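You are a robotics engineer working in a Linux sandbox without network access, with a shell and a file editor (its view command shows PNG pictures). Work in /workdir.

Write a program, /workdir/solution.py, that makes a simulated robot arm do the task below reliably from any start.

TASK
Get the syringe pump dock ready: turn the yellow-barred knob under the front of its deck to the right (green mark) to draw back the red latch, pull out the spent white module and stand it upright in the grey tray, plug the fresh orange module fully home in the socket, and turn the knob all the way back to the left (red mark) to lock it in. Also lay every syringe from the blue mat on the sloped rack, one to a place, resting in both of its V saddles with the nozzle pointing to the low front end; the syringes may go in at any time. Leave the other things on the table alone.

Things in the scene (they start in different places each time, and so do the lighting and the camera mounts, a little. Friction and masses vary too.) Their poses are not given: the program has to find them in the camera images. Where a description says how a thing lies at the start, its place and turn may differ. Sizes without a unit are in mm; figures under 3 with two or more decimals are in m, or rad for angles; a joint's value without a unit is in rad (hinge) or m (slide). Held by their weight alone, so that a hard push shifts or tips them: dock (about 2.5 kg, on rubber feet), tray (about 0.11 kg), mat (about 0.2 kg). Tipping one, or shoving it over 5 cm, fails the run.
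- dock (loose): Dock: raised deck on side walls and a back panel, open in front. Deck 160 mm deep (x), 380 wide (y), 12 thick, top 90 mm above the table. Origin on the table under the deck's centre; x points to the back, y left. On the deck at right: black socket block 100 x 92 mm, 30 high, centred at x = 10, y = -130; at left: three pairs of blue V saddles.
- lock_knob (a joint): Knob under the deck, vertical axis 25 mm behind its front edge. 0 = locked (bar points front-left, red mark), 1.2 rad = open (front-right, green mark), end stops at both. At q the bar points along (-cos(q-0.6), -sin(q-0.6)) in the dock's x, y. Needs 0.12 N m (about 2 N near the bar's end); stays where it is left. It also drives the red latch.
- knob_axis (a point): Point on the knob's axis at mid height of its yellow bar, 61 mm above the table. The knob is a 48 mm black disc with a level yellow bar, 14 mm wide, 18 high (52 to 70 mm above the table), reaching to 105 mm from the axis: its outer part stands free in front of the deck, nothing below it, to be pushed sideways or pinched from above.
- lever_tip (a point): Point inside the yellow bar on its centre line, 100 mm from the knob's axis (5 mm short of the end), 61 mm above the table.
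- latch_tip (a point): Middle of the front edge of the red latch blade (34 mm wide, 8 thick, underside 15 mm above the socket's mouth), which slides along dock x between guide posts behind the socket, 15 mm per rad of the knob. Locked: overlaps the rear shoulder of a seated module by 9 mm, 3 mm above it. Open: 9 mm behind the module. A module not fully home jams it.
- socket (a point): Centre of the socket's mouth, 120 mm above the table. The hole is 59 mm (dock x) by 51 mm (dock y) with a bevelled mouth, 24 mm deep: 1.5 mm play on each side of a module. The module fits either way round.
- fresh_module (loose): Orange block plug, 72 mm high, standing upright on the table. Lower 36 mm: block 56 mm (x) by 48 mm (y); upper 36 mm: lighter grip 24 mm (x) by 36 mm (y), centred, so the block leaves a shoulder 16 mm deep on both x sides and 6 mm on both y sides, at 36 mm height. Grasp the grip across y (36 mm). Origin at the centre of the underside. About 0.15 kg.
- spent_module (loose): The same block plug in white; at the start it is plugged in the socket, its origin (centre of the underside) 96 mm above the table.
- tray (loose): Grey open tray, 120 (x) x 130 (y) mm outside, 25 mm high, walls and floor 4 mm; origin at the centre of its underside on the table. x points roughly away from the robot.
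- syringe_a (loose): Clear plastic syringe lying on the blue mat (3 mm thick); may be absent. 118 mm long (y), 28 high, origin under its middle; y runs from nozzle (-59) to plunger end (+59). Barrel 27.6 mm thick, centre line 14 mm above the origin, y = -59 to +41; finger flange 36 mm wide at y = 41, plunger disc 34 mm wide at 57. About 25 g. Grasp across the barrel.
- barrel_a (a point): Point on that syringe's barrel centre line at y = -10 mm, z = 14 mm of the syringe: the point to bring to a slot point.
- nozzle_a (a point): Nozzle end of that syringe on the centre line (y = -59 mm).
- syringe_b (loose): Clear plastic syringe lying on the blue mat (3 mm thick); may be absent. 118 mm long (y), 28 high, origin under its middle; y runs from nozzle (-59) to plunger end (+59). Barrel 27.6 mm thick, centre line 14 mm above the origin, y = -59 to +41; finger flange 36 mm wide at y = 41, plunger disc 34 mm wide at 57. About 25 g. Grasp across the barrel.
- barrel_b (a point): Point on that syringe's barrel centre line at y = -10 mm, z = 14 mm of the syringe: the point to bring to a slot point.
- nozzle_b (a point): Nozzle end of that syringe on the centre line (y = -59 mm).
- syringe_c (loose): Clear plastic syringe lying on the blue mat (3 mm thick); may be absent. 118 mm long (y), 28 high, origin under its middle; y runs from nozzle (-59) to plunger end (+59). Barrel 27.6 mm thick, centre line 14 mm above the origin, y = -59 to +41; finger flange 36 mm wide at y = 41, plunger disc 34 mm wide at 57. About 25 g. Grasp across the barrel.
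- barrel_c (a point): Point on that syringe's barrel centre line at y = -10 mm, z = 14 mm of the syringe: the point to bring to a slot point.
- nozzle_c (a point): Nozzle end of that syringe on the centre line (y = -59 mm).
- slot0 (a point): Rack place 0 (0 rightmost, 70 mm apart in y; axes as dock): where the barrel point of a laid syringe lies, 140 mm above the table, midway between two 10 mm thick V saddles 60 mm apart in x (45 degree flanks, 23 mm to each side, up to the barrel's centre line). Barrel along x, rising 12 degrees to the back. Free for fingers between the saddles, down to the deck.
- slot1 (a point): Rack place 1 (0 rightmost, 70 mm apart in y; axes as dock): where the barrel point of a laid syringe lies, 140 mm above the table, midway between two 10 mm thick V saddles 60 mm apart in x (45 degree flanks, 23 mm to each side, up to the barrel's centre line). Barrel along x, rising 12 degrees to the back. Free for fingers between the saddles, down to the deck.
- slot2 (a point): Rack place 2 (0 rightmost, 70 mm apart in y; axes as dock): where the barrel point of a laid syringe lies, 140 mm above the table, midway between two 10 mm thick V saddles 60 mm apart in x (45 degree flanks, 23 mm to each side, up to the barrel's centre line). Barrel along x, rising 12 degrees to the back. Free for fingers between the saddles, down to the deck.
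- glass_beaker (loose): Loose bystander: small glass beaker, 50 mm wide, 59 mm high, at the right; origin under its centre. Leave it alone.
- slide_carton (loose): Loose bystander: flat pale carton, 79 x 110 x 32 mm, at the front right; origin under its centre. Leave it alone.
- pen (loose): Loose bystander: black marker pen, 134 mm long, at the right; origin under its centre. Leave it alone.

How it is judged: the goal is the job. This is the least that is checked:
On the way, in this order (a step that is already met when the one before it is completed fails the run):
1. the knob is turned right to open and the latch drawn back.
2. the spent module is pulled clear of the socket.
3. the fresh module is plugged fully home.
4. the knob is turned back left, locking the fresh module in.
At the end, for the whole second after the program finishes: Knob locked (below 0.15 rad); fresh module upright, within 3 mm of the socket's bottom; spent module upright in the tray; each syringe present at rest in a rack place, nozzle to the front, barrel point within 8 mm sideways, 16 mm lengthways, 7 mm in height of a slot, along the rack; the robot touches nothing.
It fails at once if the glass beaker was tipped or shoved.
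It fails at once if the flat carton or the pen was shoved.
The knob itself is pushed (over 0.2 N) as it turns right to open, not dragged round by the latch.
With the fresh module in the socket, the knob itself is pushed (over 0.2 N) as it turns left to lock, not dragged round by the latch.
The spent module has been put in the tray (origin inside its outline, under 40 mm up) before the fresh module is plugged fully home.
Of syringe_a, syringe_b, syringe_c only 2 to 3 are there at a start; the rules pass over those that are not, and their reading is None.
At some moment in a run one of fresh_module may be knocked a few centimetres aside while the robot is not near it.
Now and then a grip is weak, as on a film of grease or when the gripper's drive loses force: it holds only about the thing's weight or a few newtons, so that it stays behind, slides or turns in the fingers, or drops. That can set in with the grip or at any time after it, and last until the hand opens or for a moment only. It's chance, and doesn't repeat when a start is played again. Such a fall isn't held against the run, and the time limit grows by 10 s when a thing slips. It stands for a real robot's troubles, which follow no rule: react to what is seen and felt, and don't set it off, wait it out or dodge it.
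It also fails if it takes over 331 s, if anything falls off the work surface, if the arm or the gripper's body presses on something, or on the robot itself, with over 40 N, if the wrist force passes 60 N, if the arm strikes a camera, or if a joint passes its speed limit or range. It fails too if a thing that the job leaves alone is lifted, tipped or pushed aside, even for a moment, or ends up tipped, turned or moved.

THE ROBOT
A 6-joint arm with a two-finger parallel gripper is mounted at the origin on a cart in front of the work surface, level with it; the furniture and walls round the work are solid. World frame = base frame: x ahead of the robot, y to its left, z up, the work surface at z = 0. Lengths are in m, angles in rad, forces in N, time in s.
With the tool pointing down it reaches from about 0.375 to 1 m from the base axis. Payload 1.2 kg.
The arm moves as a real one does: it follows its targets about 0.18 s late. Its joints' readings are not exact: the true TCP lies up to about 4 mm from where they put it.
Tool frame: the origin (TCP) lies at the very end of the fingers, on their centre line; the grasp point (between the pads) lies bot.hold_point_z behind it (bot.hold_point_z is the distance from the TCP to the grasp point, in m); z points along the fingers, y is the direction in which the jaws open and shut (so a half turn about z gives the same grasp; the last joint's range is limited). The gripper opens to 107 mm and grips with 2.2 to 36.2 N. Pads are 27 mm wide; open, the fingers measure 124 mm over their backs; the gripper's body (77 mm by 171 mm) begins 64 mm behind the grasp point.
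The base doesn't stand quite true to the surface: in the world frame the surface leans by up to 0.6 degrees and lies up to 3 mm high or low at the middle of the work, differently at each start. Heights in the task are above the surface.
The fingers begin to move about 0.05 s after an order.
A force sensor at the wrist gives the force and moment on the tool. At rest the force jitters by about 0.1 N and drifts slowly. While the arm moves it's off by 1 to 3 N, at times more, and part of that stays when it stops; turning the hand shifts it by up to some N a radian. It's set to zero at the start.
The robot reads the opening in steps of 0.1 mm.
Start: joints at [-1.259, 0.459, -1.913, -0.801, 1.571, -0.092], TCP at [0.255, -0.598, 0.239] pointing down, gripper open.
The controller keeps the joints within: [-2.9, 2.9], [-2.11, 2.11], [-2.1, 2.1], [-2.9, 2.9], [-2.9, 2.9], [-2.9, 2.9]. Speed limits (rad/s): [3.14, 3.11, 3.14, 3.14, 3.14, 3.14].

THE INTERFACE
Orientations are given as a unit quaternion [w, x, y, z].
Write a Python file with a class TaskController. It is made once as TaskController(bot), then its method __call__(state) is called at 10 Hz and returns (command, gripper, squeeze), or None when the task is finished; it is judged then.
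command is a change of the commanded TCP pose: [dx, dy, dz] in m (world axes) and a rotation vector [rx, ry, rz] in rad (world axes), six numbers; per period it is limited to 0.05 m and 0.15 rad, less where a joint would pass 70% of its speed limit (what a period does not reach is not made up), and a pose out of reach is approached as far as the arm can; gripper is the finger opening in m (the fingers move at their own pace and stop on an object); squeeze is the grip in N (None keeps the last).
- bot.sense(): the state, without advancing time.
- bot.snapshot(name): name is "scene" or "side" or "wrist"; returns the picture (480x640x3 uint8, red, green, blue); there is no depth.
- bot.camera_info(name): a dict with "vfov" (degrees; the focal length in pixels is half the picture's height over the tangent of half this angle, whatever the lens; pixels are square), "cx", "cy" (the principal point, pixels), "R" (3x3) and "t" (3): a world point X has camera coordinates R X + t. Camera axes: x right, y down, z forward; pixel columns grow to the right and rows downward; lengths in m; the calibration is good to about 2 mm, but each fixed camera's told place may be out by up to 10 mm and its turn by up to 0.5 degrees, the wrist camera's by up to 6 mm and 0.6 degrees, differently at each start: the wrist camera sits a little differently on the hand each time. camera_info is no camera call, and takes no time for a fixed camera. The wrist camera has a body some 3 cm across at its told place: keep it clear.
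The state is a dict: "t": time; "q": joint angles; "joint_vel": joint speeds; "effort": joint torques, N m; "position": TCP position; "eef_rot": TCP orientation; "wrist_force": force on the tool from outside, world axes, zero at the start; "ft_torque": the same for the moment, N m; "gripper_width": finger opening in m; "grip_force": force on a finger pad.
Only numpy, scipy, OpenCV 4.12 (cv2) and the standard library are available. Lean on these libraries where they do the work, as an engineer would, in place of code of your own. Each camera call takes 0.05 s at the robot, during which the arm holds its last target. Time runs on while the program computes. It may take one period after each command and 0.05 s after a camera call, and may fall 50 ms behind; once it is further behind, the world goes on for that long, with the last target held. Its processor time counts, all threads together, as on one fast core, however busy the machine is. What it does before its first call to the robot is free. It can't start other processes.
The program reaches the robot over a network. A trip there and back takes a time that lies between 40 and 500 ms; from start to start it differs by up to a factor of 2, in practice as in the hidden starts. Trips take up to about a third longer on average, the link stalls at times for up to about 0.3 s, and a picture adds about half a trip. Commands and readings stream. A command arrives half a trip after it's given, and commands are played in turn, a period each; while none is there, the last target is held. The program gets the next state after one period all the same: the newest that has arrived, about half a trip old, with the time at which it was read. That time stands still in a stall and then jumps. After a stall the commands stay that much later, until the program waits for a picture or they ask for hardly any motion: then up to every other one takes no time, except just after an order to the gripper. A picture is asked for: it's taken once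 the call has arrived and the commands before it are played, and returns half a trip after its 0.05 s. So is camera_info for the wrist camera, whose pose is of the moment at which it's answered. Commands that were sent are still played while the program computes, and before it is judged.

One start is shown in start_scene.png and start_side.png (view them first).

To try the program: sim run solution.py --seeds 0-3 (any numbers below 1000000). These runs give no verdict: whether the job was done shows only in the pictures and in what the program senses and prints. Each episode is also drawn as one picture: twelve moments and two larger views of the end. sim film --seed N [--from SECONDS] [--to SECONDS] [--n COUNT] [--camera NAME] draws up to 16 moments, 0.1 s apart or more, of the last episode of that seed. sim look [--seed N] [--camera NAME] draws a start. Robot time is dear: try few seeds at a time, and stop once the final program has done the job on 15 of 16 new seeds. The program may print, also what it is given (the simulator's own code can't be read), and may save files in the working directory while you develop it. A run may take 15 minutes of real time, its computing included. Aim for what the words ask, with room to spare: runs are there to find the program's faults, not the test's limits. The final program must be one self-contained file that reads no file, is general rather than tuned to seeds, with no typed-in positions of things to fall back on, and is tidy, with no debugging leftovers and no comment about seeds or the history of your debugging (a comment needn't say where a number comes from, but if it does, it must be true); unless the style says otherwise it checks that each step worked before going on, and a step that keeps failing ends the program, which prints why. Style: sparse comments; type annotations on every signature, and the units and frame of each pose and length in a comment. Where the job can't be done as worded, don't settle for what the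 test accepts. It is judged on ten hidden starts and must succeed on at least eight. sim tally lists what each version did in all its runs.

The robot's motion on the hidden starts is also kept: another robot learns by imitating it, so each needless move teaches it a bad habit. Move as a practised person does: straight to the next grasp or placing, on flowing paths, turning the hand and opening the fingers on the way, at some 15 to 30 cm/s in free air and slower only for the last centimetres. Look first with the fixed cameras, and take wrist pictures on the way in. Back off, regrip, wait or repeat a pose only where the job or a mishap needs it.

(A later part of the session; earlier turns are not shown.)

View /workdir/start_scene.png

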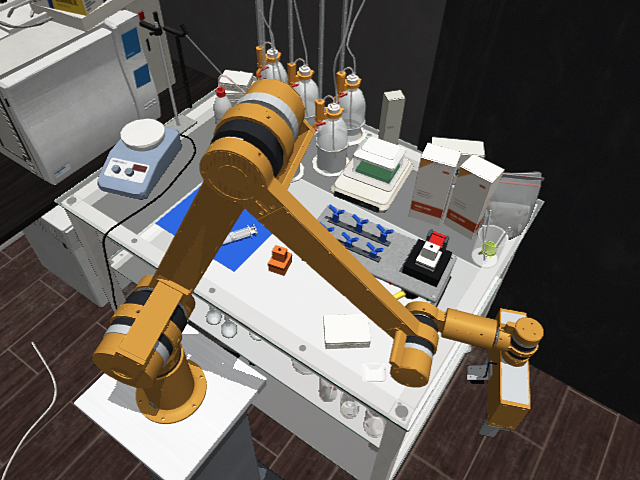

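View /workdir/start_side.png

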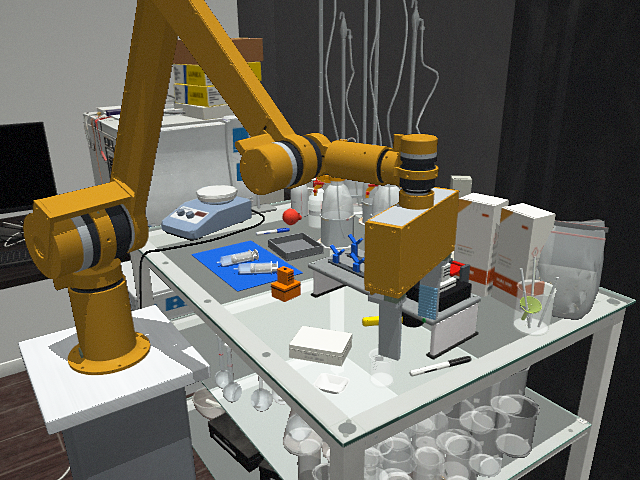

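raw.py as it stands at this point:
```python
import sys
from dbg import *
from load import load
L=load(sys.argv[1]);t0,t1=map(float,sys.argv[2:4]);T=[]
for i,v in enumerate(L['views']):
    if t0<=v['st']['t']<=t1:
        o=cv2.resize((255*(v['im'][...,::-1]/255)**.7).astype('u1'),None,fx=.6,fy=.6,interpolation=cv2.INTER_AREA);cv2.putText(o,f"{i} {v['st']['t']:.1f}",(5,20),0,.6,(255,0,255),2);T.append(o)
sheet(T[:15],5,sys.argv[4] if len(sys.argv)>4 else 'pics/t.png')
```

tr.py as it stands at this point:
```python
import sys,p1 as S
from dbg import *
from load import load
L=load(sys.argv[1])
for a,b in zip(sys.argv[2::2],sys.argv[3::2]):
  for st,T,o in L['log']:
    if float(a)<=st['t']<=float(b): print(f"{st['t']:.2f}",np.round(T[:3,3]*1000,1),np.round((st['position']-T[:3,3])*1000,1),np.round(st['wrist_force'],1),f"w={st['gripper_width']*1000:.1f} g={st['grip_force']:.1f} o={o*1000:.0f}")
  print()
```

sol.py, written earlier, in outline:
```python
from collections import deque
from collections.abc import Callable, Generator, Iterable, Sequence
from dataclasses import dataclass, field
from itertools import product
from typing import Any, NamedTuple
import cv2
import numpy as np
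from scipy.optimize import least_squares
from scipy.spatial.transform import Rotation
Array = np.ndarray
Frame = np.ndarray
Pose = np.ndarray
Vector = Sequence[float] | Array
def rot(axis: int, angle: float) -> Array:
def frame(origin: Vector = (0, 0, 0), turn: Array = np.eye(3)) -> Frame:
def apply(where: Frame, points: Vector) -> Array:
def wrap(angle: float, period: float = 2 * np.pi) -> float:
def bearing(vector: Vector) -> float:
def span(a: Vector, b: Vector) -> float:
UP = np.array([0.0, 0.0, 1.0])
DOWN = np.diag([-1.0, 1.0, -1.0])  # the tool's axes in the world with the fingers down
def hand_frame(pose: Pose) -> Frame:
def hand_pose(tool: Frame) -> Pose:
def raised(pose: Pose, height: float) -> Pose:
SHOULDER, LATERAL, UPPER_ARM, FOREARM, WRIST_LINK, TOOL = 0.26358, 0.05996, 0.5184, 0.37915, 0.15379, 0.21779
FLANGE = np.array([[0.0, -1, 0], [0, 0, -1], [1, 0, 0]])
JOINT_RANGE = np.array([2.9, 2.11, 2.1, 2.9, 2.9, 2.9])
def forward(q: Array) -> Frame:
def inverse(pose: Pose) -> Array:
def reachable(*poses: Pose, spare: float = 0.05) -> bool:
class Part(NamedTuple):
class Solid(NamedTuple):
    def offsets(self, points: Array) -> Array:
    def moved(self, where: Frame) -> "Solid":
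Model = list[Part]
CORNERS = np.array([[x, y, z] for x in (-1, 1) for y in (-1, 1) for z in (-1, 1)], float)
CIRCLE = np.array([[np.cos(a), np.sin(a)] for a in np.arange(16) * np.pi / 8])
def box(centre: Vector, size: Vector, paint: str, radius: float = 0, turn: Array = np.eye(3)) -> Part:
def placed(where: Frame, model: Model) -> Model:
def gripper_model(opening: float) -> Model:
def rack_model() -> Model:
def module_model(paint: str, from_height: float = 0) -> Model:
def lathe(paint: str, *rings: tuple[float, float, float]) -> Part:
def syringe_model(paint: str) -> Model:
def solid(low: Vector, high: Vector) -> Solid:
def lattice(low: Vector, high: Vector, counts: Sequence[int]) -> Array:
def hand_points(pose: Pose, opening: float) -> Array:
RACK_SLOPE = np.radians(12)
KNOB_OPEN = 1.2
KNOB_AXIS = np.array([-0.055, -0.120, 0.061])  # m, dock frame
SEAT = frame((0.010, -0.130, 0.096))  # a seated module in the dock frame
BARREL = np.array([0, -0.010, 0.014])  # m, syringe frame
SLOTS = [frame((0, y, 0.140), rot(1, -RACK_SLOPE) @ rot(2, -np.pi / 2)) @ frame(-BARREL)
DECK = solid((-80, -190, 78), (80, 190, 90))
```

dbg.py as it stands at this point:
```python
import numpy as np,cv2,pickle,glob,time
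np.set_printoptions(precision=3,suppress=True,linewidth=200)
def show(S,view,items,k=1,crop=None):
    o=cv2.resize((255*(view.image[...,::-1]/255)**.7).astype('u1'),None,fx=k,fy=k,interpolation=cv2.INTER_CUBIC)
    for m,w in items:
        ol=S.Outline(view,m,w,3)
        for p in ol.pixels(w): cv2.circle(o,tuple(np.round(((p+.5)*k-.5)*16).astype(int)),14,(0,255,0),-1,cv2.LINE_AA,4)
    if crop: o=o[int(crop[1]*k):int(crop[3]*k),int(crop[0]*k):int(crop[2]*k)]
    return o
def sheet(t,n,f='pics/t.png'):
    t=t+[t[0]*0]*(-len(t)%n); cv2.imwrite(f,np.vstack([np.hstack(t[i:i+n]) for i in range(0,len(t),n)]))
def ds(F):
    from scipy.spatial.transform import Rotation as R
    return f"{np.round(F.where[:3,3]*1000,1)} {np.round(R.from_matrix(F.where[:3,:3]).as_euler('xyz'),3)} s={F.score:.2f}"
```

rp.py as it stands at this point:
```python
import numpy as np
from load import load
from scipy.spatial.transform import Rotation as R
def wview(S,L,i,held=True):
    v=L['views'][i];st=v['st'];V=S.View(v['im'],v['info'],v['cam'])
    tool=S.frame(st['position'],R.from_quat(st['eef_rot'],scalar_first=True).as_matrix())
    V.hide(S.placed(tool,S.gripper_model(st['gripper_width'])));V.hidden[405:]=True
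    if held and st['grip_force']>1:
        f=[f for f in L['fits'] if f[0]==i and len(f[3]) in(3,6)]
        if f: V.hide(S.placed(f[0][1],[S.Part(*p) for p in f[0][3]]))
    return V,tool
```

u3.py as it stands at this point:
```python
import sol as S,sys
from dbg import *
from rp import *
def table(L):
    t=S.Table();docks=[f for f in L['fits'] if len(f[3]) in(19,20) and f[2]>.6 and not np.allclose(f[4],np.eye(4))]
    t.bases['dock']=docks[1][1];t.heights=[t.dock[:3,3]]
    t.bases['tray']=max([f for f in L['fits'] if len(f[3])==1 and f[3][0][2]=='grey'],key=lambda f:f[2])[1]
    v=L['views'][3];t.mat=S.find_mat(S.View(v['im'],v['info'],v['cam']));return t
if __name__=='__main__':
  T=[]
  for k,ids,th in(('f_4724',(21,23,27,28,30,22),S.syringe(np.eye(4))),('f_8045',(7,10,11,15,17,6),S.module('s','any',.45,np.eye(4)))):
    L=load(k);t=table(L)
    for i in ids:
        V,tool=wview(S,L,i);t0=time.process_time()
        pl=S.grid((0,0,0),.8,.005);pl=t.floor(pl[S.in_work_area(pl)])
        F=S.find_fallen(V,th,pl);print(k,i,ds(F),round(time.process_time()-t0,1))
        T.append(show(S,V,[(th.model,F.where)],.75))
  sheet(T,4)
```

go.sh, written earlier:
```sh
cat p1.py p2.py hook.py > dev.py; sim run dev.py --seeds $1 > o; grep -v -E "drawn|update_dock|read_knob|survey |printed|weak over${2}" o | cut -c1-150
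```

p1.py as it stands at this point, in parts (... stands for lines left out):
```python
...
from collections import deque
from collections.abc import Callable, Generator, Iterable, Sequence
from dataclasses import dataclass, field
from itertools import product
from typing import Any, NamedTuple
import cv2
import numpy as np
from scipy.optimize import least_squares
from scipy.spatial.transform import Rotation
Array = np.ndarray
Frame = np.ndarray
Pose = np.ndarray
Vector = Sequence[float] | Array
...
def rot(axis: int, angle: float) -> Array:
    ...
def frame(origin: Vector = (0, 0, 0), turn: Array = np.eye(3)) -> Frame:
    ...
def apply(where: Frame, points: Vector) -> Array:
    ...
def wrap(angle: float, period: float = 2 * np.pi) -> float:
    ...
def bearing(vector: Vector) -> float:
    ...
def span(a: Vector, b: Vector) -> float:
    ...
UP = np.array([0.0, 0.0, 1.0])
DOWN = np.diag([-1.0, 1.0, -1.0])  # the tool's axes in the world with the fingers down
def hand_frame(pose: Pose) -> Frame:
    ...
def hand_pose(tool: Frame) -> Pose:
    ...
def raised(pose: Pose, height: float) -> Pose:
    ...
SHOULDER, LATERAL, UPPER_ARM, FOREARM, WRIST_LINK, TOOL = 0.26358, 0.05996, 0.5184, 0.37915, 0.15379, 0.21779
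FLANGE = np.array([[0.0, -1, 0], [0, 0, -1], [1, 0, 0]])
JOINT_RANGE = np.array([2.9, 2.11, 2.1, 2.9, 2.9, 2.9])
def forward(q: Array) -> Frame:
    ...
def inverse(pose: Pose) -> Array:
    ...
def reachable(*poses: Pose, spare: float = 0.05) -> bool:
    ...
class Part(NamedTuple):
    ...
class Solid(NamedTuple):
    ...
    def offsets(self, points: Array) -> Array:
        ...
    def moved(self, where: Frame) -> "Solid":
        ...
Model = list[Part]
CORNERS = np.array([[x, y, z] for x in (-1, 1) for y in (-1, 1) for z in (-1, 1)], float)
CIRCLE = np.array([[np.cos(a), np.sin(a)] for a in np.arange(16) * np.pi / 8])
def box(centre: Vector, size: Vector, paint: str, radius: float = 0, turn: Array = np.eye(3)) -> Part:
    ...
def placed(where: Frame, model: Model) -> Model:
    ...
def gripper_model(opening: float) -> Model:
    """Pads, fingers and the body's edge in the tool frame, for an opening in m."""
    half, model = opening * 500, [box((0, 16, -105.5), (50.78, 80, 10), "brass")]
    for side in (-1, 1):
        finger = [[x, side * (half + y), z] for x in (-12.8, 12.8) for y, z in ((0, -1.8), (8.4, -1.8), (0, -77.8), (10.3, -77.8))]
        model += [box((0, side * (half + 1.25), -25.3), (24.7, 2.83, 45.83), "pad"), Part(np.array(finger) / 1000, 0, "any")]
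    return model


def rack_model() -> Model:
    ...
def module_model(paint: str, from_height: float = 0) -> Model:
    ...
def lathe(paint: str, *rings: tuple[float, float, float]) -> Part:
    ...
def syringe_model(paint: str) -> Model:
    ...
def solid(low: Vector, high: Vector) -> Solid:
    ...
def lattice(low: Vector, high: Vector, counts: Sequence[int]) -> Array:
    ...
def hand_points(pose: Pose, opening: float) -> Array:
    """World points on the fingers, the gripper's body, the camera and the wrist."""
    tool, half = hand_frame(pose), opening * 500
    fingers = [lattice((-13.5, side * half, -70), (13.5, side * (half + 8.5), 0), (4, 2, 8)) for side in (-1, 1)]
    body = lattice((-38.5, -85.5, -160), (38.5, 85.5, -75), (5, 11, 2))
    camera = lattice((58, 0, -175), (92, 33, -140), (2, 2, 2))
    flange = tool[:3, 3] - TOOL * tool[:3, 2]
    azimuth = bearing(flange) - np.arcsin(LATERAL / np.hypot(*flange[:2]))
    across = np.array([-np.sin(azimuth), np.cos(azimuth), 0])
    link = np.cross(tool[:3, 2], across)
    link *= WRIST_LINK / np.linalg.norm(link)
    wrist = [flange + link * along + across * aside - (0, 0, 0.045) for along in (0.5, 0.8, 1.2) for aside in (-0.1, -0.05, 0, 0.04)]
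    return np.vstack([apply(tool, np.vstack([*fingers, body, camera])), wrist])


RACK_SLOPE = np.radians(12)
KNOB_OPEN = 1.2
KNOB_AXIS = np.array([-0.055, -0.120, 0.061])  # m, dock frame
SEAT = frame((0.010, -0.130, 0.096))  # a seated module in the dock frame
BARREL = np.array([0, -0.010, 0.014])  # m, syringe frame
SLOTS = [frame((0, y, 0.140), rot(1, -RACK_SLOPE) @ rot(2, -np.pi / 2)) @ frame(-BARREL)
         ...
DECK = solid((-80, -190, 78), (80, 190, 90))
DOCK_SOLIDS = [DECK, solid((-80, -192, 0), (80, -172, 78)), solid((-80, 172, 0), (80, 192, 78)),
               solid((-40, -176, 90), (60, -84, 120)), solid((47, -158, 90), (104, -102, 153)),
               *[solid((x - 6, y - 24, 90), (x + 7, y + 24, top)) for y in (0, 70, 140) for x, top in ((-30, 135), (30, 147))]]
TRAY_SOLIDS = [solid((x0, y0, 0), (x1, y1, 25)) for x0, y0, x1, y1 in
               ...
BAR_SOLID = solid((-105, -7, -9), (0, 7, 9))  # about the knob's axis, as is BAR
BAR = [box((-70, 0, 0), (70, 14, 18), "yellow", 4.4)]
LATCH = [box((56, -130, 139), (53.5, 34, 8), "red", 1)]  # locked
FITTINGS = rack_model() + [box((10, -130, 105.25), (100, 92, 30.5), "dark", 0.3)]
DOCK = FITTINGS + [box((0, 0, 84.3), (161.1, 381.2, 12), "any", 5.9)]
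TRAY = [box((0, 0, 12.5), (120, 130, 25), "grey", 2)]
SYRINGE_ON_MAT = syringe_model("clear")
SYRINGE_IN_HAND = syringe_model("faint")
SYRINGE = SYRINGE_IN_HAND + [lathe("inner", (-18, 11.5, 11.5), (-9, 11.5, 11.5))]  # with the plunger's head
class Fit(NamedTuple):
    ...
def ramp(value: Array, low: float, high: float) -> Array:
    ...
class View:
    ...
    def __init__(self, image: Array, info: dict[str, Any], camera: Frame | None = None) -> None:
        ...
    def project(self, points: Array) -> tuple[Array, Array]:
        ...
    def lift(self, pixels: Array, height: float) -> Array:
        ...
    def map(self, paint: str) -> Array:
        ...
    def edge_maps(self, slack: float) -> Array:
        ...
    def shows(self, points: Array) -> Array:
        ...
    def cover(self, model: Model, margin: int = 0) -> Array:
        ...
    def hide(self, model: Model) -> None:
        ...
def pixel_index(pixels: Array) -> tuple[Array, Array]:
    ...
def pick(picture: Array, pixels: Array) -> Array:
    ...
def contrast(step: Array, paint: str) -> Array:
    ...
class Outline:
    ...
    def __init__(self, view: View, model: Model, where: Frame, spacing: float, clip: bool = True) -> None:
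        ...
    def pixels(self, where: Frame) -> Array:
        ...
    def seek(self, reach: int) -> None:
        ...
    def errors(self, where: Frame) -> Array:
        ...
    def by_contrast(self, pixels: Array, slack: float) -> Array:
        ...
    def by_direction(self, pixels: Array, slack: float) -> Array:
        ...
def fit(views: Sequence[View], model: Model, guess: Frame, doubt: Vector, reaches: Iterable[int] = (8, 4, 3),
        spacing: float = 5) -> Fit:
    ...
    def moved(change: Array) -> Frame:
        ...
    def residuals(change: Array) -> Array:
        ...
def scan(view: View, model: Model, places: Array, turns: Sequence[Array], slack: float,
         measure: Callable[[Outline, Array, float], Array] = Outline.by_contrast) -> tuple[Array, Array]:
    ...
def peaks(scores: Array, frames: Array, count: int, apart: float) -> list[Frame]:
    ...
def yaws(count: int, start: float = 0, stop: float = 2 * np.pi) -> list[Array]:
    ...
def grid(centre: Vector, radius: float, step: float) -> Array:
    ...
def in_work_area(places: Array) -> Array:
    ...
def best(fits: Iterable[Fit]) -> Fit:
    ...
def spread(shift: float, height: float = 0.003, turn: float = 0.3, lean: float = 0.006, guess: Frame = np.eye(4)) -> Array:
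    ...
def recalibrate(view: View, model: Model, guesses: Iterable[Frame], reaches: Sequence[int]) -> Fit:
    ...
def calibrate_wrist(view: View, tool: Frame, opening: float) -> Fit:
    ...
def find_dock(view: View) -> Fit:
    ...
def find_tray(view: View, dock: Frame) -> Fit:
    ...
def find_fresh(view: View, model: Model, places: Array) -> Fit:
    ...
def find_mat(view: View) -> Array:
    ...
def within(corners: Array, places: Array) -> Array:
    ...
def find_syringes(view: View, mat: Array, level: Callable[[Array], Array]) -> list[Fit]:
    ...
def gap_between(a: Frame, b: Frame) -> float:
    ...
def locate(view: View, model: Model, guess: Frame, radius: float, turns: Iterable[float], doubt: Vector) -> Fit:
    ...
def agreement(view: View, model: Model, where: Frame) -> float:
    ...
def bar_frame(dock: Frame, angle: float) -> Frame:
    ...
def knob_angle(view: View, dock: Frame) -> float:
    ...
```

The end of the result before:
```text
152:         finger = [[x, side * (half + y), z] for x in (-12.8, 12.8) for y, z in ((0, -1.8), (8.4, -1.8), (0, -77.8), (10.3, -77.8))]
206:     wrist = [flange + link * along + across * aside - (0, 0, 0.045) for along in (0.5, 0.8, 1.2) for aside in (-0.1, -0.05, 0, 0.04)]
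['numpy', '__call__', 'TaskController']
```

```bash
cd /workdir && python3 - <<'E'
def sub(s,a,b):
    assert s.count(a)==1,(s.count(a),a)
    return s.replace(a,b)
s=open('p1.py').read()
s=sub(s,'''        finger = [[x, side * (half + y), z] for x in (-12.8, 12.8) for y, z in ((0, -1.8), (8.4, -1.8), (0, -77.8), (10.3, -77.8))]
''','''        finger = [[x, side * (half + y), z] for x in (-12.8, 12.8)
                  for y, z in ((0, -1.8), (8.4, -1.8), (0, -77.8), (10.3, -77.8))]
''')
s=sub(s,'''(0, 0, 0.045) for along in (0.5, 0.8, 1.2) for aside in (-0.1, -0.05, 0, 0.04)]''','''UP * 0.045
             for along, aside in product((0.5, 0.8, 1.2), (-0.1, -0.05, 0, 0.04))]''')
open('p1.py','w').write(s)
E
cat > drops.json <<'E'
{"5005":[["sp",1,36,"drop"],["sy",1,27,"drop"]],"4724":[["fr",1,14,"drop"],["sy",2,16,"drop"]]}
E
bash go.sh 6-7 "|in_hand|peaks"; cp o o67; bash go.sh 11
```

```text
seed 6: ran (64.28 s, 3.99 s of it while the program computed)
    d/q_5005.pk
    11.4 sight spent module[ 623.2 -301.2   97.1] [-0.002  0.012 -0.038] [0.97]
    13.4 grasp [ 0.6273 -0.3013  0.1442 -0.0375  0.4375 -0.0017] w=0.036 skew=0.0 o=0.054 tray []
    16.9 FORCED ['sp', 1, 36, 'drop']
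    Trouble with the spent module: its place in the fingers is unclear
    17.6 WEAK 0.0 tick 39
    Trouble putting it back: the grip went slack
    22.1 search spent module[645.4 305.7   5.9] [0.    0.004 0.578] [0.82, 0.49, 0.26, 0.32, 0.83, 0.43, 0.49, 0.39]
    23.1 survey_loose_things [[0.645, 0.306], [0.49, 0.27], [0.453, -0.0]] [0.82, 0.5, 0.74, 0.94, 0.66, 0.36, 0.45, 0.31]
    25.5 sight fresh module[453.4  -1.2   4.3] [ 0.003 -0.002  1.184] [0.98, 0.37]
    27.5 grasp [0.4543 0.0005 0.049  1.1834 0.2518 0.0035] w=0.036 skew=0.0 o=0.054 dock []
    33.2 put [-0.  0.  0.] [-0.  0.  0.] []
    35.0 plug_in [ 0.  -0.2 -0.4] [0.011 0.002 0.008] [0.68]
    42.2 sight syringe[493.2 265.    8.4] [-0.001  0.     0.276] [0.69, 0.75, 0.25, 0.83, 0.8, 0.42]
    45.0 grasp [ 0.4954  0.2573  0.0144  1.847  -0.001   0.0002] w=0.0274 skew=0 o=0.045 dock []
    48.0 FORCED ['sy', 1, 27, 'drop']
    48.3 WEAK 0.0 tick 30
    Trouble with the syringe: it slipped out of the fingers
    50.9 search syringe[628.8 -31.8 128.3] [ 0.197  0.001 -1.605] [0.19, 0.22, 0.29, 0.17, 0.65, 0.4]
    53.3 sight syringe[446.7 182.7   7.8] [-0.     0.001 -2.206] [0.47, 0.67, 0.26]
    55.4 grasp [ 0.4403  0.1875  0.0138 -0.6355 -0.0002  0.0006] w=0.0274 skew=0 o=0.045 dock []
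    60.3 put [-0.  0. -0.] [0. 0. 0.] []
    62.6 inspect (True, [(False, [-7.0, 140.0, 138.0]), (False, [4.0, 69.0, 138.0])]) [0.36, 0.38, 0.39, 0.29, 0.3, 0.16, 0.8, 0.26]
    Done: the dock is ready
seed 7: ran (50.78 s, 4.55 s of it while the program computed)
    d/q_4724.pk
    10.8 sight spent module[ 555.3 -281.6   95.3] [ 0.007  0.004 -0.079] [0.99]
    12.8 grasp [ 0.5589 -0.2822  0.1425 -0.0827  0.4457  0.0074] w=0.036 skew=0.0 o=0.054 tray []
    18.7 put [ 0.  0. -0.] [-0.  0. -0.] [0.93, 0.7]
    18.9 survey_loose_things [[0.618, 0.278], [0.42, 0.327], [0.409, 0.176], [0.377, -0.063]] [1.0, 0.5, 0.86, 0.83, 0.76, 0.81, 0.89, 0.69]
    21.8 sight fresh module[378.5 -64.4   1.2] [ 0.004 -0.004  0.678] [0.99, 0.41]
    23.7 grasp [ 0.38   -0.0634  0.0459  0.6771  0.2542  0.0042] w=0.036 skew=0.0 o=0.054 dock []
    25.0 FORCED ['fr', 1, 14, 'drop']
    25.2 WEAK 0.0 tick 16
    Trouble with the fresh module: it slipped out of the fingers
    33.2 search fresh module[ 435.4 -160.2   28.2] [-1.886  1.569  1.888] [0.69, 0.36, 0.26, 0.25, 0.68, 0.21, 0.26, 0.21]
    37.5 sight fresh module[ 435.5 -160.3   28. ] [-1.662  1.568  2.112] [0.68]
    Trouble with the fresh module: the fingers landed on something
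    40.0 sight fresh module[ 435.5 -160.3   27.8] [-1.473  1.568  2.301] [0.68]
    Trouble with the fresh module: the fingers landed on something
    42.5 sight fresh module[ 435.5 -160.3   27.6] [-1.325  1.567  2.449] [0.68]
    Trouble with the fresh module: the fingers landed on something
    45.6 sight fresh module[ 435.5 -160.3   27.4] [-1.197  1.566  2.577] [0.7]
    Trouble with the fresh module: the fingers landed on something
    48.1 sight fresh module[ 435.6 -160.3   27.2] [-1.114  1.565  2.66 ] [0.7]
    Trouble with the fresh module: the fingers landed on something
    Stopped: the fresh module could not be put in its place
2 run
seed 11: ran (74.39 s, 2.82 s of it while the program computed)
  peaks (forces smoothed over 0.04 s; joint_speed as a share of its limit): {'wrist_N': 11.5, 'joint_speed': 0.52}
    d/q_4806.pk
    11.1 sight spent module[ 559.3 -276.5   94.6] [-0.005  0.005 -0.137] [0.99]
    13.1 grasp [ 0.563  -0.2767  0.1417 -0.1348  0.4451 -0.0054] w=0.036 skew=0.0 o=0.054 tray []
    16.8 in_hand [-0.6  0.   0.6] [0.    0.002 0.   ] [0.82]
    19.6 put [0. 0. 0.] [ 0.  0. -0.] [0.99, 0.99]
    19.8 survey_loose_things [[0.61, 0.255], [0.425, 0.26], [0.442, 0.34], [0.439, 0.179], [0.451, -0.025]] [0.78, 0.91, 0.77, 0.7, 0.93, 0.74, 0.74, 
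    22.5 sight fresh module[453.6 -26.9  -1.9] [0.003 0.003 1.87 ] [0.99, 0.99]
    24.5 grasp [ 0.4542 -0.0286  0.0428 -1.2713  0.2534 -0.0031] w=0.036 skew=0.0 o=0.054 dock []
    27.4 in_hand [0.2 0.  0.5] [-0.     0.005 -0.   ] [0.98]
    29.8 put [0. 0. 0.] [0. 0. 0.] []
    31.4 plug_in [ 0.  -0.2 -0.6] [0.01  0.004 0.008] [0.69]
    37.6 sight syringe[444.1 177.7   0.3] [ 0.007  0.002 -1.631] [0.62, 0.23, 0.67, 0.64, 0.26, 0.6, 0.59, 0.23]
    39.8 grasp [ 0.436   0.1781  0.0062 -0.0606  0.0074  0.0019] w=0.0274 skew=0 o=0.045 dock []
    42.2 in_hand [0. 0. 0.] [0. 0. 0.] [0.88]
    44.3 put [-0.  0. -0.] [ 0.  0. -0.] []
    46.8 sight syringe[432.4 258.5  -0.1] [-0.003 -0.002  1.851] [0.54, 0.56, 0.27, 0.69, 0.73, 0.34]
    48.9 grasp [0.4401 0.2607 0.0059 0.2799 0.0029 0.0018] w=0.0274 skew=0 o=0.045 dock []
    53.2 in_hand [0. 0. 0.] [0. 0. 0.] [0.7, 0.29]
    55.4 put [0. 0. 0.] [0. 0. 0.] []
    59.5 sight syringe[449.  337.9  -0.3] [ 0.006  0.002 -1.313] [0.45, 0.61, 0.27]
    61.6 grasp [0.4412 0.3358 0.0057 0.2575 0.0057 0.0023] w=0.0274 skew=0 o=0.045 dock []
    64.9 in_hand [0. 0. 0.] [0. 0. 0.] [0.94]
    66.8 put [ 0. -0.  0.] [ 0.  0. -0.] []
    69.1 inspect (False, [(True, [-1.0, 1.0, 139.0]), (False, [1.0, 70.0, 140.0]), (False, [-3.0, 141.0, 139.0])]) [0.3, 0.38, 0.38, 0.24, 0.23, 0.38,
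    70.6 search syringe[ 579.4 -148.6  127. ] [ 0.21  -0.003 -1.699] [0.54, 0.44]
    72.7 inspect (True, [(False, [0.0, -0.0, 138.0]), (False, [1.0, 70.0, 140.0]), (False, [6.0, 141.0, 139.0])]) [0.2, 0.22, 0.1, 0.25, 0.29, 0.41, 0
    Done: the dock is ready
1 run
```

```bash
cd /workdir && cp d/q_4724.pk keep/h_4724.pk; cp d/q_4806.pk keep/m_4806.pk; cp d/q_5005.pk keep/h_5005.pk; python3 raw.py 4724 25 41 pics/a.png; python3 raw.py 4806 67 73 pics/b.png; python3 raw.py 5005 17 24 pics/c.png; python3 -c "
import cv2,numpy as np
cv2.imwrite('pics/t.png',np.vstack([cv2.imread(f'pics/{x}.png')[:288] for x in 'abc']))"; python3 tr.py 4724 38.2 39.3
```

View /workdir/pics/t.png

```text
38.22 [ 397.4 -188.2   44.5] [ 0.  0. 27.] [-0.7  0.7  0.5] w=54.0 g=0.0 o=54
38.32 [ 397.4 -188.1   38.7] [-0.1  0.1 24.2] [-0.1 -0.2  0.6] w=54.0 g=0.0 o=54
38.41 [ 397.4 -188.1   33.5] [-0.1  0.  22.9] [-0.2 -0.1  0.2] w=54.0 g=0.0 o=54
38.52 [ 397.4 -188.1   29.2] [-0.1 -0.1 20.4] [-0.3  0.2 -0.4] w=54.0 g=0.0 o=54
38.61 [ 397.4 -188.1   26.5] [-0.  -0.2 17.8] [ 0.  -0.  -0.2] w=54.0 g=0.0 o=54
38.72 [ 398.3 -187.8   41.5] [0. 0. 0.] [ 0.1  0.5 18. ] w=54.0 g=7.9 o=54
38.82 [ 398.3 -187.8   43.4] [ 1.1  0.4 -2.5] [ 1.7  1.9 32.3] w=54.0 g=14.8 o=54
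38.92 [ 398.3 -187.8   49.4] [ 1.7  0.7 -8.9] [ 2.1  2.5 39.1] w=54.0 g=18.2 o=54
39.02 [ 398.3 -187.9   60.6] [  1.3   0.5 -19.7] [ 1.3  1.5 22.9] w=54.0 g=10.7 o=54
39.12 [ 398.1 -188.    74.8] [  0.7   0.  -33.1] [-0.6  0.2  7.5] w=54.0 g=3.1 o=54
39.22 [ 397.9 -188.1   87.4] [  0.3  -0.1 -43.3] [-0.5 -0.3 -0.4] w=54.0 g=0.0 o=54
```

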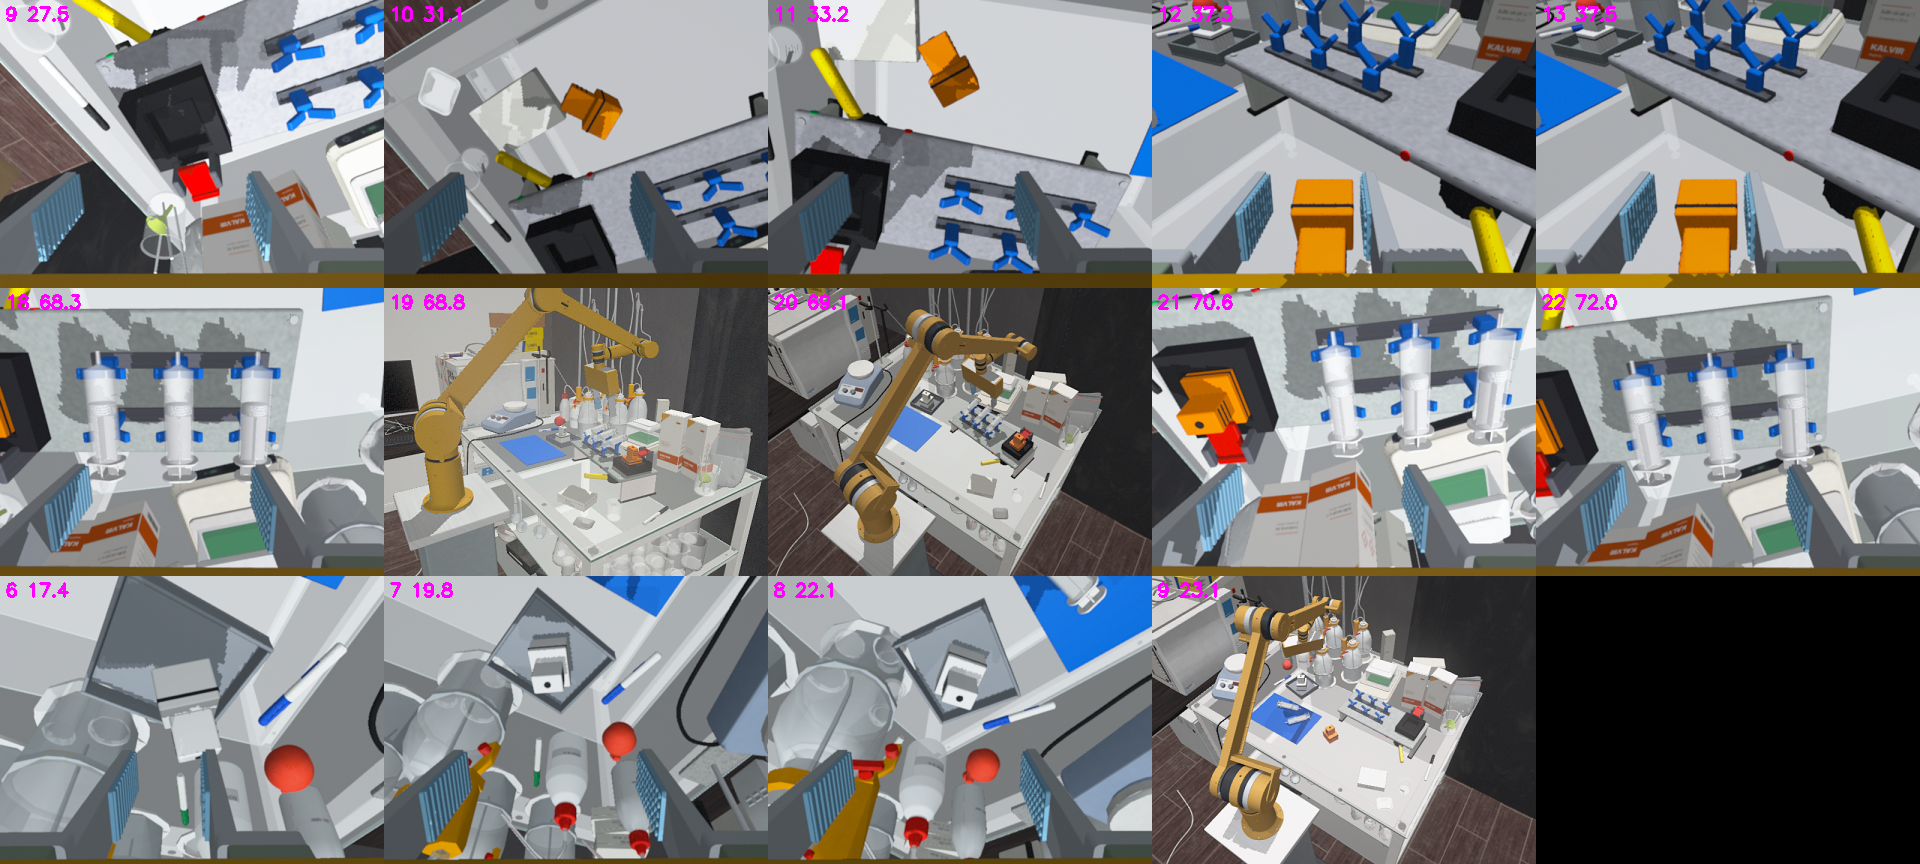

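```bash
cd /workdir && cat p1.py p2.py > sol.py; cat > u17.py <<'E'
import sol as S,glob
from dbg import *
from rp import *
from u3 import table
CARTON=[S.box((0,0,16),(79,110,32),'faint',1)];T=[]
for f in sorted(glob.glob('keep/[nmh]_*.pk')):
    k=f[5:-3];L=load(k);t=table(L)
    fixed=[i for i,v in enumerate(L['views']) if np.linalg.norm(v['cam'][:3,3]-v['st']['position'])>.25]
    v=L['views'][3];cam=[x for x in L['fits'] if x[0]==3][-1][4];V=S.View(v['im'],v['info'],cam);t0=time.process_time()
    pl=S.grid(t.dock[:3,3],.4,.007);loc=S.apply(np.linalg.inv(t.dock),pl);pl=t.level(pl[S.in_work_area(pl)&(loc[:,0]<-.11)&(loc[:,1]<.05)])
    gs=S.peaks(*S.scan(V,CARTON,pl,S.yaws(18,0,np.pi),.004,S.Outline.by_direction),4,.015)
    fs=[S.fit([V],CARTON,g,S.spread(.01,.001),(4,3,2),3).where for g in gs];fs=sorted([S.Fit(w,S.agreement(V,CARTON,w)) for w in fs],key=lambda f:-f.score)
    print(k,'carton',ds(fs[0]),np.round([x.score for x in fs[1:]],2),round(time.process_time()-t0,2));T.append(show(S,V,[(CARTON,fs[0].where)],1.5,(240,280,440,430)))
    for i in fixed:
        if i>9 and i+1 in fixed:
            V,tool=wview(S,L,i-1);dock=max([f for f in L['fits'] if f[0]==i-1 and len(f[3]) in(19,20)],key=lambda f:f[2])[1];o=''
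            for sl in S.SLOTS:
                d=(.01,.003,.001,.01,.01,.02)
                F=S.locate(V,S.SYRINGE,dock@sl,.014,[0],d)
                al=S.apply(dock@sl,S.lattice((0,-16,0),(0,16,0),(1,17,1)))
                g=S.peaks(*S.scan(V,S.SYRINGE,al,[(dock@sl)[:3,:3]],.0015,S.Outline.by_direction),1,0)
                G=S.fit([V],S.SYRINGE,g[0],(.003,.002,.001,.005,.005,.01),(4,3,3),4)
                o+=' | %.2f %.2f %3.0f ; %.2f %.2f %3.0f'%(F.score,S.agreement(V,S.SYRINGE,F.where),(np.linalg.inv(dock@sl)@F.where)[1,3]*1e3,G.score,S.agreement(V,S.SYRINGE,G.where),(np.linalg.inv(dock@sl)@G.where)[1,3]*1e3)
            print('   ',o)
sheet(T,7)
E
python3 u17.py; cat > u18.py <<'E'
import sol as S
from dbg import *
from rp import *
L=load('h_5005');v=L['views'][9];V=S.View(v['im'],v['info'],v['cam'])
for f in L['fits']:
    if f[0]==9 and len(f[3])==6:
        for x in(19,23):
            fl=S.apply(f[1],[S.lattice((x,-35,14),(x,30,14),(1,8,1)) for x in(-x,x)]);print(ds(S.Fit(f[1],f[2])),x,(S.pick(V.map('clear'),V.project(fl)[0])<.5).mean(1))
E
python3 u18.py
```

View /workdir/pics/t.png

```text
h_4724 carton [ 374.4 -269.     0.7] [-0.002  0.001  0.081] s=0.77 [0.43 0.39 0.36] 0.7
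h_5005 carton [ 365.1 -263.7    1. ] [-0.001  0.001  0.355] s=0.66 [0.65 0.36 0.35] 0.59
     | 0.28 0.11  10 ; 0.14 0.03  -2 | 0.64 0.38   4 ; 0.64 0.42   1 | 0.55 0.41  -7 ; 0.54 0.43  -7
m_4806 carton [ 357.7 -234.    -2.3] [-0.001  0.001  0.369] s=0.66 [0.44 0.42 0.38] 0.61
     | 0.40 0.19   8 ; 0.64 0.43  -0 | 0.55 0.45   1 ; 0.57 0.45   1 | 0.57 0.27  -3 ; 0.68 0.41   1
     | 0.68 0.41  -0 ; 0.69 0.40  -0 | 0.65 0.45   1 ; 0.61 0.44   1 | 0.60 0.32   5 ; 0.66 0.45   1
n_2794 carton [ 367.6 -248.5    0.1] [-0.002  0.001  0.055] s=0.69 [0.49 0.46 0.35] 0.62
     | 0.62 0.38   3 ; 0.68 0.41   0 | 0.73 0.45   0 ; 0.73 0.47   0 | 0.60 0.30   0 ; 0.74 0.41  -2
n_3153 carton [ 333.3 -229.9    1.6] [-0.002  0.002  0.408] s=0.78 [0.45 0.39 0.35] 0.6
     | 0.59 0.36   3 ; 0.60 0.38   1 | 0.62 0.36   6 ; 0.66 0.44   1 | 0.64 0.37   1 ; 0.56 0.37   1
n_4469 carton [ 361.9 -197.2   -1.2] [-0.002  0.001  0.247] s=0.77 [0.76 0.47 0.3 ] 0.58
     | 0.56 0.37   4 ; 0.53 0.40   2 | 0.52 0.44   1 ; 0.55 0.43   1 | 0.53 0.40  -1 ; 0.53 0.39  -1
n_4806 carton [ 357.7 -233.8   -2.3] [-0.001  0.001  0.368] s=0.66 [0.45 0.42 0.38] 0.54
n_6667 carton [ 391.1 -239.2   -1.1] [-0.002  0.001  0.06 ] s=0.76 [0.75 0.46 0.29] 0.61
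     | 0.67 0.44  -0 ; 0.69 0.47  -2 | 0.60 0.41  -0 ; 0.62 0.51  -3 | 0.27 0.16  10 ; 0.17 0.05  10
     | 0.66 0.42  -0 ; 0.70 0.45  -2 | 0.63 0.43   0 ; 0.67 0.51  -3 | 0.18 0.07  -3 ; 0.22 0.08   9
n_7280 carton [ 370.3 -258.8   -1.5] [-0.     0.001  0.573] s=0.73 [0.38 0.36 0.34] 0.66
     | 0.67 0.45  -0 ; 0.67 0.45  -0 | 0.61 0.40   4 ; 0.69 0.46   2 | 0.19 0.12  -1 ; 0.14 0.06   2
n_7694 carton [ 339.9 -221.4    3. ] [-0.     0.001  0.481] s=0.75 [0.37 0.35 0.31] 0.56
     | 0.67 0.48  -0 ; 0.66 0.48  -0 | 0.57 0.40   1 ; 0.55 0.40   0 | 0.19 0.09  -1 ; 0.16 0.08 -12
n_8045 carton [ 345.6 -229.3   -1.8] [0.    0.001 0.812] s=0.77 [0.43 0.42 0.32] 0.59
     | 0.64 0.43  -0 ; 0.66 0.46  -1 | 0.61 0.40   0 ; 0.53 0.43  -1 | 0.59 0.31   5 ; 0.74 0.38   1
n_8527 carton [ 395.  -266.    -1.8] [ 0.001 -0.     3.054] s=0.68 [0.42 0.42 0.34] 0.59
     | 0.55 0.35   3 ; 0.63 0.42   1 | 0.68 0.39   0 ; 0.71 0.42  -1 | 0.61 0.38   0 ; 0.60 0.40  -0
n_9482 carton [ 343.6 -230.7    0.2] [-0.002  0.001  0.367] s=0.71 [0.71 0.53 0.38] 0.65
n_9964 carton [ 322.2 -198.1   -2.5] [-0.001  0.002  0.4  ] s=0.74 [0.54 0.53 0.45] 0.59
     | 0.74 0.49   2 ; 0.73 0.47   2 | 0.60 0.39   4 ; 0.67 0.45   1 | 0.30 0.14  11 ; 0.14 0.03  11
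[447.7 185.4   4.4] [ 0.     0.    -2.192] s=0.80 19 [1. 0.]
[447.7 185.4   4.4] [ 0.     0.    -2.192] s=0.80 23 [1. 1.]
[448.3 186.1   4.4] [ 0.     0.    -2.206] s=0.82 19 [1. 0.]
[448.3 186.1   4.4] [ 0.     0.    -2.206] s=0.82 23 [1. 1.]
[445.8 187.7   4.4] [-0.    -0.     0.956] s=0.50 19 [0.25 1.  ]
[445.8 187.7   4.4] [-0.    -0.     0.956] s=0.50 23 [1. 1.]
[488.6 268.3   4.4] [-0.    -0.     0.241] s=0.74 19 [1.    0.875]
[488.6 268.3   4.4] [-0.    -0.     0.241] s=0.74 23 [1. 1.]
[490.2 270.1   4.4] [-0.    -0.     0.279] s=0.94 19 [0.625 1.   ]
[490.2 270.1   4.4] [-0.    -0.     0.279] s=0.94 23 [1.   0.75]
[486.2 284.    4.4] [ 0.     0.    -2.924] s=0.66 19 [1.    0.625]
[486.2 284.    4.4] [ 0.     0.    -2.924] s=0.66 23 [1.    0.875]
[411.  207.1   4.4] [-0.    -0.    -2.145] s=0.36 19 [0.625 1.   ]
[411.  207.1   4.4] [-0.    -0.    -2.145] s=0.36 23 [1. 1.]
[428.2 193.3   4.4] [-0.     0.    -2.132] s=0.45 19 [0.25 1.  ]
[428.2 193.3   4.4] [-0.     0.    -2.132] s=0.45 23 [1. 1.]
[427.8 197.1   4.4] [0.    0.    1.082] s=0.31 19 [0.75 1.  ]
[427.8 197.1   4.4] [0.    0.    1.082] s=0.31 23 [0.75 1.  ]
```

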